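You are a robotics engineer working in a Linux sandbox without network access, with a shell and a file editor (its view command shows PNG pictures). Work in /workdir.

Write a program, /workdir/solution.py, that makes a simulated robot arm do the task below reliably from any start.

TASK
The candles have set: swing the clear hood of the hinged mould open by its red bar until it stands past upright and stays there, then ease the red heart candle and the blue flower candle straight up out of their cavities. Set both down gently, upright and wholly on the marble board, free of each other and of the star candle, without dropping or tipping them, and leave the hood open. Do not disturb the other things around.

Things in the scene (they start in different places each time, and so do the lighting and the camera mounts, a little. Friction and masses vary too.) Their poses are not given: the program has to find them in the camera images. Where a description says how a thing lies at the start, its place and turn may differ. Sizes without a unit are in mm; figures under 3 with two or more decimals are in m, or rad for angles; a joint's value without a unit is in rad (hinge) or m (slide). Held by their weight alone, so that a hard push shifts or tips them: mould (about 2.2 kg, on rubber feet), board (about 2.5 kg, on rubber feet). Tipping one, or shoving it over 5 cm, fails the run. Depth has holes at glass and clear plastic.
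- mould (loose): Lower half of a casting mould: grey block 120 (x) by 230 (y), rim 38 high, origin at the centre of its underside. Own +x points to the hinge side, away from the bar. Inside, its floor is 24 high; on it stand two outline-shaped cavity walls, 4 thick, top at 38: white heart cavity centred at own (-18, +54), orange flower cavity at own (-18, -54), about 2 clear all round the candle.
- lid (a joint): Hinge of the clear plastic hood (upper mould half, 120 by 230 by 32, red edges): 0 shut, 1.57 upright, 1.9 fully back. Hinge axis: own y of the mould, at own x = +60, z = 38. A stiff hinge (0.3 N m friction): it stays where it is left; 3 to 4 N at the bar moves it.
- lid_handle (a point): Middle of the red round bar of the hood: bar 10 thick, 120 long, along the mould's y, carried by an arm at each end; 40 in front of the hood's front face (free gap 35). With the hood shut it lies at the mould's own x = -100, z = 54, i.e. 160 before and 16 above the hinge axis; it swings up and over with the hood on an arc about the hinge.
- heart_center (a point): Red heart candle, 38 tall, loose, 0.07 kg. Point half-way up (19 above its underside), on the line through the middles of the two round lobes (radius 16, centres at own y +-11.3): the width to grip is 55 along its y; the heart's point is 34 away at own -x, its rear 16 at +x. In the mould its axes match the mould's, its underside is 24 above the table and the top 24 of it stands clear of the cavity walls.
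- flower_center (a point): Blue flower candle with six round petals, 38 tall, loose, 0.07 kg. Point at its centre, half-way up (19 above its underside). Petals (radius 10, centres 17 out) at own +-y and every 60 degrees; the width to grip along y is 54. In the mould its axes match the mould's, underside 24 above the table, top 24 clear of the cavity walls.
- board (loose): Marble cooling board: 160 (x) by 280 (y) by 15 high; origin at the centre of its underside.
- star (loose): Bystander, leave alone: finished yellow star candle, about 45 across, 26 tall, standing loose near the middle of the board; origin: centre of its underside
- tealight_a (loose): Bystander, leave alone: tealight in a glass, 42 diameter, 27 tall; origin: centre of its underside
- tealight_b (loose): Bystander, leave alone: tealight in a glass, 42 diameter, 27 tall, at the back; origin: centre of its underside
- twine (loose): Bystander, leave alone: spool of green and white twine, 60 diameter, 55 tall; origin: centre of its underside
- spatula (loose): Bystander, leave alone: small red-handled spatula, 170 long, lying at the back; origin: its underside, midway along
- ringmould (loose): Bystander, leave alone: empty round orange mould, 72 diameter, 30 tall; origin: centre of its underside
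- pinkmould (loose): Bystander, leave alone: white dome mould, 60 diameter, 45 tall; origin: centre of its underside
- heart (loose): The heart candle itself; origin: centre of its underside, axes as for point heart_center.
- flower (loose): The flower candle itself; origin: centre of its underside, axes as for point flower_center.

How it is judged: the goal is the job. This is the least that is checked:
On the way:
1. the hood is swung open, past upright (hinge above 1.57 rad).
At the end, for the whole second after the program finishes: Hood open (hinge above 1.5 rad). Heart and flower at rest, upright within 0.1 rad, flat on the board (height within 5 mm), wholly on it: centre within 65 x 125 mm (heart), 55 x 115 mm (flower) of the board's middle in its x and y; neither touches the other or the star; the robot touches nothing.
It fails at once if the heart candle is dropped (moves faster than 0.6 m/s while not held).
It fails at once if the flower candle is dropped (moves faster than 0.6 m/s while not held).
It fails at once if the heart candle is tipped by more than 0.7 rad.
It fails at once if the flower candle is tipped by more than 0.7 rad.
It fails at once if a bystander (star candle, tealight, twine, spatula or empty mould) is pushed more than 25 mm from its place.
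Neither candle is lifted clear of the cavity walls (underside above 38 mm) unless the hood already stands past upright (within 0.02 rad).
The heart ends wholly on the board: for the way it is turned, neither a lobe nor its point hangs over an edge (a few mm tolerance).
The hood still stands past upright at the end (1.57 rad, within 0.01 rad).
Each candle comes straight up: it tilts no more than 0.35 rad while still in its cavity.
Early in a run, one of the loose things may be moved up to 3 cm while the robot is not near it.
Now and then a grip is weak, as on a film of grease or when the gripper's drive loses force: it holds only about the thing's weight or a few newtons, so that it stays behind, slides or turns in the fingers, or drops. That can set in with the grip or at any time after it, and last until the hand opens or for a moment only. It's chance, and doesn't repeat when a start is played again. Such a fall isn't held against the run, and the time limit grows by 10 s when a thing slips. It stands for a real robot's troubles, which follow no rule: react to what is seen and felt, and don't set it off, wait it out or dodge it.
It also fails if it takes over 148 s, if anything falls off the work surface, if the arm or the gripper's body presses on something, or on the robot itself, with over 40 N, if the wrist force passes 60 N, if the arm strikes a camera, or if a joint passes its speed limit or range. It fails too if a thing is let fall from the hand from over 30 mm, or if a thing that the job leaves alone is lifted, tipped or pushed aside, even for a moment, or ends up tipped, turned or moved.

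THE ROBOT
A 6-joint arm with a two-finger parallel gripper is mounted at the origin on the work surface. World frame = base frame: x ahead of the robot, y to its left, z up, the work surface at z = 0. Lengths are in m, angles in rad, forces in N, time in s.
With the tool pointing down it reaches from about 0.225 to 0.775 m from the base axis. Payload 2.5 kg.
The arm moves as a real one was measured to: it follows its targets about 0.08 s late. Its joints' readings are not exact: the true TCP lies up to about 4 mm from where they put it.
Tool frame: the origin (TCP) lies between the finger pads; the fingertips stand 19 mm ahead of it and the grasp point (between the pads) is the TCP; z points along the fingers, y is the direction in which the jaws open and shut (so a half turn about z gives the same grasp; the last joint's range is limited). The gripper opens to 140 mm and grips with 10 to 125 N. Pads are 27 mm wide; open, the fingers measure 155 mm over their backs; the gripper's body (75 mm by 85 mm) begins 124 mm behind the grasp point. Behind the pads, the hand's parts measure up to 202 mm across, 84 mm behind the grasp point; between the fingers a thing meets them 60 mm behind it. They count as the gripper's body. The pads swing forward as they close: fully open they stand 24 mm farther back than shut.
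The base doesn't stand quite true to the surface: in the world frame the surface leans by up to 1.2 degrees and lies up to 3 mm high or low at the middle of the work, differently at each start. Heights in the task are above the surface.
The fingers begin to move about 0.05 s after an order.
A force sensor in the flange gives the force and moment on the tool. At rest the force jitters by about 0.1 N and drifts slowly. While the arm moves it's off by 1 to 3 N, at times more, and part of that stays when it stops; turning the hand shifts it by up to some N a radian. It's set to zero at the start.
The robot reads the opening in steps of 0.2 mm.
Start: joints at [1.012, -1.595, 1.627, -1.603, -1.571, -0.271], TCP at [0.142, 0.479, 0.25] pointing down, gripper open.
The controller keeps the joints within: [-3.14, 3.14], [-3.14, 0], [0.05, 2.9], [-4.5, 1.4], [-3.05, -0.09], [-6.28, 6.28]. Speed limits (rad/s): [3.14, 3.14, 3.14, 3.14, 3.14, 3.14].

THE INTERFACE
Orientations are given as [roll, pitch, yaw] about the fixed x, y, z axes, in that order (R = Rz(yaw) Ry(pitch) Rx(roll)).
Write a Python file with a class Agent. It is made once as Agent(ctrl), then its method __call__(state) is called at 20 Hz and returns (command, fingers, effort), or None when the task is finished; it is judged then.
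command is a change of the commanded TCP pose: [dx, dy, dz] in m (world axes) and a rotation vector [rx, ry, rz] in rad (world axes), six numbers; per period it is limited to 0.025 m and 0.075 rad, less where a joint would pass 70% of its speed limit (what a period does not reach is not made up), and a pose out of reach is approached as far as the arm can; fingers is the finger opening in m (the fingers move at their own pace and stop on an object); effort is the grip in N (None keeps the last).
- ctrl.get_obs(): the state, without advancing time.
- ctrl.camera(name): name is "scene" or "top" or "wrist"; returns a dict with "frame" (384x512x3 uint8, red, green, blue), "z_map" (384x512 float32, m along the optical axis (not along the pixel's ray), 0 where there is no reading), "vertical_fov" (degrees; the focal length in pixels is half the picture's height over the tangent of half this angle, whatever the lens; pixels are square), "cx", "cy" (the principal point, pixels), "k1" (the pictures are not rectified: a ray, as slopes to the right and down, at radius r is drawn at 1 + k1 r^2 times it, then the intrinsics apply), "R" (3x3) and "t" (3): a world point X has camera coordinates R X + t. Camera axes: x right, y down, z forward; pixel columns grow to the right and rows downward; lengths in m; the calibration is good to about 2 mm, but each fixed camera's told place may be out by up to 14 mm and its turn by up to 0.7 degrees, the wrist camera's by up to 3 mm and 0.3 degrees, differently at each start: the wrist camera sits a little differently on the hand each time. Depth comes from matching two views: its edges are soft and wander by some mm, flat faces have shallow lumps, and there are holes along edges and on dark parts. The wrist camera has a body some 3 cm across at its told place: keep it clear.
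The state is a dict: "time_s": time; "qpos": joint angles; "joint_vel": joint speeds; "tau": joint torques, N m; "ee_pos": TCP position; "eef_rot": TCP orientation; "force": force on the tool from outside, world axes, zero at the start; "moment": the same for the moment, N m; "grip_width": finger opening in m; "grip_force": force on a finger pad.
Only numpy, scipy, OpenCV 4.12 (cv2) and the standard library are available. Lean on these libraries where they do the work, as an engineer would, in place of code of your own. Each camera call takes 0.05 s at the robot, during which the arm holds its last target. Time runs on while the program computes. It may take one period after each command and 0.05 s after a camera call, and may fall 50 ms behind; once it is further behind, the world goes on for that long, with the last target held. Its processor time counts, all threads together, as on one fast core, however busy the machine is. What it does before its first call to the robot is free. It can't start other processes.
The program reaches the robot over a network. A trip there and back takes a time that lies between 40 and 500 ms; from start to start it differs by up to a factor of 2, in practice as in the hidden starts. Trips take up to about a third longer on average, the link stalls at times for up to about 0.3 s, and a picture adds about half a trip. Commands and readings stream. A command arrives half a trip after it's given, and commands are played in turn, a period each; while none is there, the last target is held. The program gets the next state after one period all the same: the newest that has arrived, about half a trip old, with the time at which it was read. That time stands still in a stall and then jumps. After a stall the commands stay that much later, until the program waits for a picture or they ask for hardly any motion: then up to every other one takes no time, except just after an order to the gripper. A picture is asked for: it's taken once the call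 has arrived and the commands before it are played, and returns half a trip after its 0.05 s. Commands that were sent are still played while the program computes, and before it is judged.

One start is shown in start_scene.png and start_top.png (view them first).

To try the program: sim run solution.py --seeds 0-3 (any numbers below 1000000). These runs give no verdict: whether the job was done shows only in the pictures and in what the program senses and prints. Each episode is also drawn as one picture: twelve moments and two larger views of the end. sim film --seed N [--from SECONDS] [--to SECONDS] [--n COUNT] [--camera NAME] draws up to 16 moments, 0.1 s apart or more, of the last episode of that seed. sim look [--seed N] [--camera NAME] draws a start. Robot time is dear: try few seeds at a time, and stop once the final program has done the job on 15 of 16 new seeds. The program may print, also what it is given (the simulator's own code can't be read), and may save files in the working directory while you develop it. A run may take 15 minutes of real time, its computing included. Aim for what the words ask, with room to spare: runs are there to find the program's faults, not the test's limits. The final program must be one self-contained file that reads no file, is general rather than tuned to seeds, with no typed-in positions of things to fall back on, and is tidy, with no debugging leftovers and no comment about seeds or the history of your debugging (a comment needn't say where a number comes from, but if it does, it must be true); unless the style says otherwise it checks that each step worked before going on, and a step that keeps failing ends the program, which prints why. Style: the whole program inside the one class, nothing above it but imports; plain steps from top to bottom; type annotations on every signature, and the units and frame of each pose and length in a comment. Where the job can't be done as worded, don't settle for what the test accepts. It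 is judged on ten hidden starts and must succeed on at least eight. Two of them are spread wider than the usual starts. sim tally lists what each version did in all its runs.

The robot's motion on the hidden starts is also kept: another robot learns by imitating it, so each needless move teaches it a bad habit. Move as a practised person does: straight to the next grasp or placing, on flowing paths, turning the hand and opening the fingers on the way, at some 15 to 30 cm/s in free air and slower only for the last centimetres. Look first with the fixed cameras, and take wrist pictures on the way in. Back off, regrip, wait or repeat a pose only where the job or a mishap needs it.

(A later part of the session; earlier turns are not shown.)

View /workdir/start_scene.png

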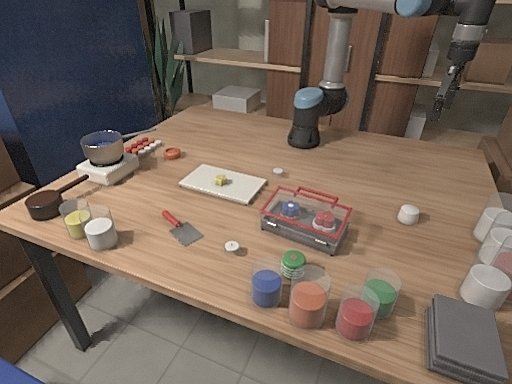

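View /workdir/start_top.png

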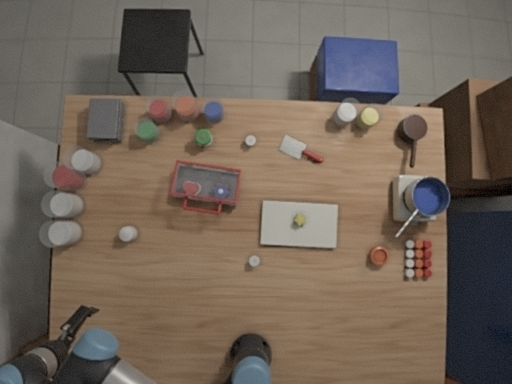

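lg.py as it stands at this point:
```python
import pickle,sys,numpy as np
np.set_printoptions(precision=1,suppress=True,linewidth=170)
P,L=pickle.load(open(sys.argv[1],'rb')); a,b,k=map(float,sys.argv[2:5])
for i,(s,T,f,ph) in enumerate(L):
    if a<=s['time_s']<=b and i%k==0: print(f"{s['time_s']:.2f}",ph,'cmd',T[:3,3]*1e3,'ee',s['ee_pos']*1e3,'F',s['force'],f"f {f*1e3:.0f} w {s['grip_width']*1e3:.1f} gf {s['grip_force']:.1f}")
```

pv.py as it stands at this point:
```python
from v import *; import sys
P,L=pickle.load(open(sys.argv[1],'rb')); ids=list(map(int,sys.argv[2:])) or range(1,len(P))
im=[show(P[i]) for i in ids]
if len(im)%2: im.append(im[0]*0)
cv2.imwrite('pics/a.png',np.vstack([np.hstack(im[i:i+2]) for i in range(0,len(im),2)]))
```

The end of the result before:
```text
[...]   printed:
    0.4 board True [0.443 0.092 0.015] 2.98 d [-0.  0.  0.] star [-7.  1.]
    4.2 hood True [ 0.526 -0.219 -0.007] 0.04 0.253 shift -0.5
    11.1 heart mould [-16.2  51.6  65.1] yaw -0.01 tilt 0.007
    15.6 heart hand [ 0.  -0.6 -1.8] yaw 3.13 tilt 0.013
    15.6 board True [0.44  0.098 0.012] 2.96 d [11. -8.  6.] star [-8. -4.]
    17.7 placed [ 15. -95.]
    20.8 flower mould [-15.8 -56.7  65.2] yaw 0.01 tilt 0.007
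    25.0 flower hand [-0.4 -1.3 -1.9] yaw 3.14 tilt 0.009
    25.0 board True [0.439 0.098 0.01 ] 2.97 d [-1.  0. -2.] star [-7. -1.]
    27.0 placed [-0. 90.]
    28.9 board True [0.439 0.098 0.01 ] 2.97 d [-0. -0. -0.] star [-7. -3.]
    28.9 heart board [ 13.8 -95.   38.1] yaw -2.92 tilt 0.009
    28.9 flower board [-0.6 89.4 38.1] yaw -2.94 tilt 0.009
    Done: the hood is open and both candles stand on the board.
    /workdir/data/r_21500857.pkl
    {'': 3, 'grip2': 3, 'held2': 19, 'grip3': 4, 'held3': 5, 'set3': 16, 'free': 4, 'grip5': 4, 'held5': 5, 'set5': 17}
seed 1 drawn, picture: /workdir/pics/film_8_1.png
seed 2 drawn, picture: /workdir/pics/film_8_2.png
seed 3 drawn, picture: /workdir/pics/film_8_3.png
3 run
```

```bash
cd /workdir; python3 lg.py data/r_21500857.pkl 5.2 8.4 3;echo; python3 lg.py data/r_21500857.pkl 16.8 17.8 2; echo; python3 lg.py data/r_21501410.pkl 6 9 4; echo;  python3 lg.py data/r_21501410.pkl 12.8 13.8 2; echo; python3 lg.py data/r_21501305.pkl 18.8 20 2; python3 pv.py data/r_21500857.pkl 0 1
```

View /workdir/pics/a.png

```text
5.32 grip2 cmd [ 435.1 -223.4   83.3] ee [ 429.5 -223.6   94.6] F [ 0.1 -0.7  0.1] f 0 w 32.0 gf 0.0
5.47 grip2 cmd [ 435.1 -223.4   83.3] ee [ 433.4 -223.4   86.5] F [-0.5  0.2 -0.5] f 0 w 32.0 gf 0.0
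5.62 grip2 cmd [ 435.1 -223.4   83.3] ee [ 434.9 -223.3   83.7] F [-0.1  0.1 -0.6] f 0 w 32.0 gf 0.0
5.78 grip2 cmd [ 435.1 -223.4   83.3] ee [ 435.1 -223.4   83.3] F [ 0.2  0.  -0.3] f 0 w 22.1 gf 0.0
5.90 held2 cmd [ 435.2 -223.4   83.6] ee [ 434.9 -223.4   83.3] F [-3.5  0.7  1.3] f 0 w 9.2 gf 13.4
6.08 held2 cmd [ 436.3 -223.4   86.5] ee [ 434.9 -223.4   83.3] F [-3.2  0.3  1.2] f 0 w 9.2 gf 13.4
6.19 held2 cmd [ 439.4 -223.3   94.2] ee [ 434.9 -223.4   83.3] F [-2.9  0.7  1.3] f 0 w 9.2 gf 13.4
6.35 held2 cmd [ 446.4 -223.1  108.1] ee [ 434.9 -223.4   83.3] F [-2.2  0.2 -1.5] f 0 w 9.0 gf 13.2
6.50 held2 cmd [ 458.2 -222.6  126.6] ee [ 435.5 -223.4   85. ] F [-2.6 -0.8 -2.9] f 0 w 9.0 gf 13.1
6.63 held2 cmd [ 473.6 -222.1  144.8] ee [ 437.4 -223.3   90.1] F [-4.2  0.1 -2.6] f 0 w 9.0 gf 13.2
6.78 held2 cmd [ 491.6 -221.4  160.5] ee [ 442.1 -223.3  101. ] F [-14.3   0.3   0.9] f 0 w 9.0 gf 13.9
6.88 held2 cmd [ 511.7 -220.6  173.3] ee [ 448.1 -223.2  111.9] F [-15.5   0.4   2.2] f 0 w 9.0 gf 13.9
7.09 held2 cmd [ 533.6 -219.7  182.8] ee [ 467.  -222.9  138.2] F [-14.6   0.6   8.1] f 0 w 9.0 gf 14.1
7.28 held2 cmd [ 556.6 -218.8  188.9] ee [ 488.6 -222.1  158.6] F [-9.3 -1.4  4.2] f 0 w 9.0 gf 13.7
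7.42 held2 cmd [ 580.4 -217.8  191.4] ee [ 507.4 -221.4  171.2] F [-6.9 -2.   2.4] f 0 w 9.0 gf 13.5
7.50 held2 cmd [ 604.1 -216.8  190.4] ee [ 519.2 -221.   177.3] F [-2.5 -2.6  3.5] f 0 w 9.2 gf 13.6
7.69 held2 cmd [ 623.4 -216.   187.3] ee [ 545.6 -219.9  186.8] F [-5.3 -3.2  3. ] f 0 w 9.2 gf 13.7
7.86 held2 cmd [ 630.7 -215.6  185.7] ee [ 571.8 -218.9  191.3] F [-4.9 -3.9  4.7] f 0 w 9.2 gf 14.0
8.00 held2 cmd [ 631.1 -215.6  185.6] ee [ 594.4 -218.   191.7] F [-4.1 -3.2  4.6] f 32 w 9.2 gf 14.1
8.18 held2 cmd [ 631.1 -215.6  185.6] ee [ 619.3 -216.9  188.6] F [-0.7 -4.8  2.8] f 32 w 9.2 gf 14.2
8.32 held2 cmd [ 631.1 -215.6  185.6] ee [ 629.5 -216.4  186.2] F [-1.4 -4.7  2.8] f 32 w 9.2 gf 14.2

16.88 set3 cmd [441.2 194.8  46.8] ee [440.9 194.7  53.2] F [-2.7 -0.1 -2.5] f 0 w 52.9 gf 25.0
16.99 set3 cmd [441.2 194.8  46.8] ee [441.  194.7  49.2] F [-2.6 -0.6 -1.5] f 0 w 52.9 gf 25.0
17.08 set3 cmd [441.2 194.8  46.8] ee [441.1 194.7  47.8] F [-4.8 -0.6  9.5] f 0 w 52.9 gf 25.8
17.13 set3 cmd [441.2 194.8  46.8] ee [441.5 194.8  47.7] F [-5.6 -0.9 12.1] f 0 w 52.9 gf 26.0
17.24 set3 cmd [441.2 194.8  46.8] ee [441.7 194.8  47.7] F [-6.  -1.1 14.9] f 72 w 52.9 gf 26.2
17.36 set3 cmd [441.2 194.8  46.8] ee [441.8 194.8  47.7] F [-6.  -1.  14.6] f 72 w 52.9 gf 26.1
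17.48 set3 cmd [441.2 194.8  46.8] ee [441.8 194.8  47.7] F [-6.  -1.2 14.7] f 72 w 52.9 gf 26.1
17.59 set3 cmd [441.2 194.8  46.8] ee [441.8 194.8  47.7] F [-5.7 -0.9 14.4] f 72 w 52.9 gf 26.1
17.68 set3 cmd [441.2 194.8  46.8] ee [441.7 194.8  47.6] F [-2.1 -0.   0.4] f 72 w 55.2 gf 0.0
17.77 free cmd [441.1 194.7  47.7] ee [441.2 194.8  46.9] F [-2.2 -0.2 -0.3] f 72 w 71.8 gf 0.0

6.08 grip2 cmd [ 521.3 -224.    63.6] ee [ 521.2 -224.    63.6] F [-1.   1.9  2. ] f 0 w 24.2 gf 0.0
6.24 held2 cmd [ 521.3 -224.    63.9] ee [ 521.4 -224.    63.7] F [2.2 1.8 0.5] f 0 w 9.0 gf 13.9
6.48 held2 cmd [ 522.4 -223.8   68.8] ee [ 521.4 -224.    63.7] F [2.2 2.  0.5] f 0 w 9.0 gf 13.9
6.69 held2 cmd [ 526.2 -223.1   82.4] ee [ 521.4 -224.    63.7] F [2.3 1.8 0.3] f 0 w 9.0 gf 13.9
6.87 held2 cmd [ 536.3 -221.1  106.6] ee [ 521.6 -223.9   65. ] F [ 4.1  1.2 -3. ] f 0 w 9.0 gf 13.7
7.08 held2 cmd [ 552.8 -217.7  133.3] ee [ 523.6 -223.5   73.9] F [-0.  -0.1 -2.5] f 0 w 9.0 gf 13.8
7.26 held2 cmd [ 574.3 -213.4  156.3] ee [ 528.3 -222.7   89.4] F [-10.3  -0.6   0.2] f 0 w 9.0 gf 14.3
7.47 held2 cmd [ 599.8 -208.3  174.6] ee [ 541.6 -220.3  117. ] F [-9.8 -0.6  3.9] f 0 w 9.0 gf 14.2
7.69 held2 cmd [ 628.5 -202.5  187.1] ee [ 563.1 -216.3  145.7] F [-9.7 -1.   5.5] f 0 w 9.0 gf 14.2
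7.87 held2 cmd [ 659.1 -196.3  193.4] ee [ 581.7 -212.6  162.7] F [-7.7 -1.3  4.9] f 0 w 9.0 gf 14.2
8.08 held2 cmd [ 690.2 -189.9  193.3] ee [ 610.1 -207.   180.3] F [-1.7 -0.6  6.2] f 0 w 9.0 gf 14.1
8.26 held2 cmd [ 716.9 -184.5  188.6] ee [ 630.4 -202.9  188. ] F [-4.6 -2.7  4.7] f 0 w 9.0 gf 14.3
8.47 held2 cmd [ 724.5 -183.   186.6] ee [ 662.4 -196.6  194.1] F [-2.4 -3.1  5. ] f 0 w 9.0 gf 14.5
8.66 held2 cmd [ 724.6 -182.9  186.5] ee [ 692.3 -190.7  193.8] F [-1.5 -3.5  5. ] f 32 w 9.0 gf 14.8
8.88 held2 cmd [ 724.6 -182.9  186.5] ee [ 719.5 -185.2  188.5] F [ 0.7 -5.3  4.5] f 32 w 9.0 gf 14.9

12.85 grip3 cmd [ 591.5 -155.5   60.9] ee [ 591.7 -155.3   79.9] F [-0.1 10.4 -0.3] f 0 w 78.0 gf 0.0
12.92 grip3 cmd [ 591.5 -155.5   60.9] ee [ 591.6 -155.4   73.1] F [-0.1  9.8  0.2] f 0 w 78.0 gf 0.0
13.00 grip3 cmd [ 591.5 -155.5   60.9] ee [ 591.5 -155.4   67.2] F [-0.6  8.6  0.3] f 0 w 78.0 gf 0.0
13.13 grip3 cmd [ 591.5 -155.5   60.9] ee [ 591.5 -155.5   62.4] F [-0.6  9.8  0.6] f 0 w 78.0 gf 0.0
13.22 grip3 cmd [ 591.5 -155.5   60.9] ee [ 591.5 -155.5   61.2] F [-0.6  9.4  0.6] f 0 w 78.0 gf 0.0
13.32 grip3 cmd [ 591.5 -155.5   60.9] ee [ 591.5 -155.5   60.9] F [-0.8 10.   0.4] f 0 w 66.0 gf 0.0
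13.42 held3 cmd [ 591.5 -155.5   60.9] ee [ 591.7 -155.6   61.1] F [-0.9  9.9  2.7] f 0 w 52.9 gf 24.9
13.53 held3 cmd [ 591.5 -155.5   61.7] ee [ 591.7 -155.6   61.1] F [-0.7  9.9  2.6] f 0 w 52.9 gf 24.9
13.63 held3 cmd [ 591.6 -155.5   64.2] ee [ 591.7 -155.6   61.1] F [-0.9  9.6  2.7] f 0 w 52.9 gf 24.9
13.73 held3 cmd [ 591.7 -155.5   68.5] ee [ 591.7 -155.6   61.1] F [-0.8  9.9  2.9] f 0 w 52.9 gf 24.9

18.82 set3 cmd [ 441.3 -352.3   45.8] ee [ 441.2 -352.4   67.4] F [-0.6  3.3 -1.5] f 0 w 52.9 gf 25.0
18.88 set3 cmd [ 441.3 -352.3   45.8] ee [ 441.1 -352.3   61.9] F [-1.1  2.6 -1.9] f 0 w 52.9 gf 25.0
18.97 set3 cmd [ 441.3 -352.3   45.8] ee [ 441.1 -352.2   54.5] F [-1.2  3.5 -1.5] f 0 w 52.9 gf 25.0
19.12 set3 cmd [ 441.3 -352.3   45.8] ee [ 441.2 -352.2   48.2] F [-1.1  2.5 -0.8] f 0 w 52.9 gf 25.0
19.23 set3 cmd [ 441.3 -352.3   45.8] ee [ 441.2 -352.2   46.5] F [-1.2  2.9 -0.5] f 0 w 52.9 gf 25.0
19.34 set3 cmd [ 441.3 -352.3   45.8] ee [ 441.3 -352.3   46. ] F [-1.1  3.2  3.4] f 72 w 52.9 gf 25.3
19.44 set3 cmd [ 441.3 -352.3   45.8] ee [ 441.4 -352.4   46. ] F [-0.9  3.1  2.9] f 72 w 52.9 gf 25.3
19.54 set3 cmd [ 441.3 -352.3   45.8] ee [ 441.4 -352.4   46. ] F [-1.1  3.6  3. ] f 72 w 52.9 gf 25.3
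19.64 set3 cmd [ 441.3 -352.3   45.8] ee [ 441.4 -352.4   46. ] F [-1.2  3.5  2.7] f 72 w 52.9 gf 25.3
19.73 set3 cmd [ 441.3 -352.3   45.8] ee [ 441.4 -352.4   46. ] F [-1.2  3.2  2.9] f 72 w 52.9 gf 25.3
19.82 set3 cmd [ 441.3 -352.3   45.8] ee [ 441.4 -352.4   46. ] F [-1.3  3.4  3. ] f 72 w 52.9 gf 25.3
19.84 set3 cmd [ 441.3 -352.3   45.8] ee [ 441.4 -352.4   46. ] F [-1.2  3.3  3. ] f 72 w 52.9 gf 25.3
19.93 set3 cmd [ 441.3 -352.3   45.8] ee [ 441.3 -352.3   45.9] F [-0.9  2.7  0. ] f 72 w 60.7 gf 0.0
```

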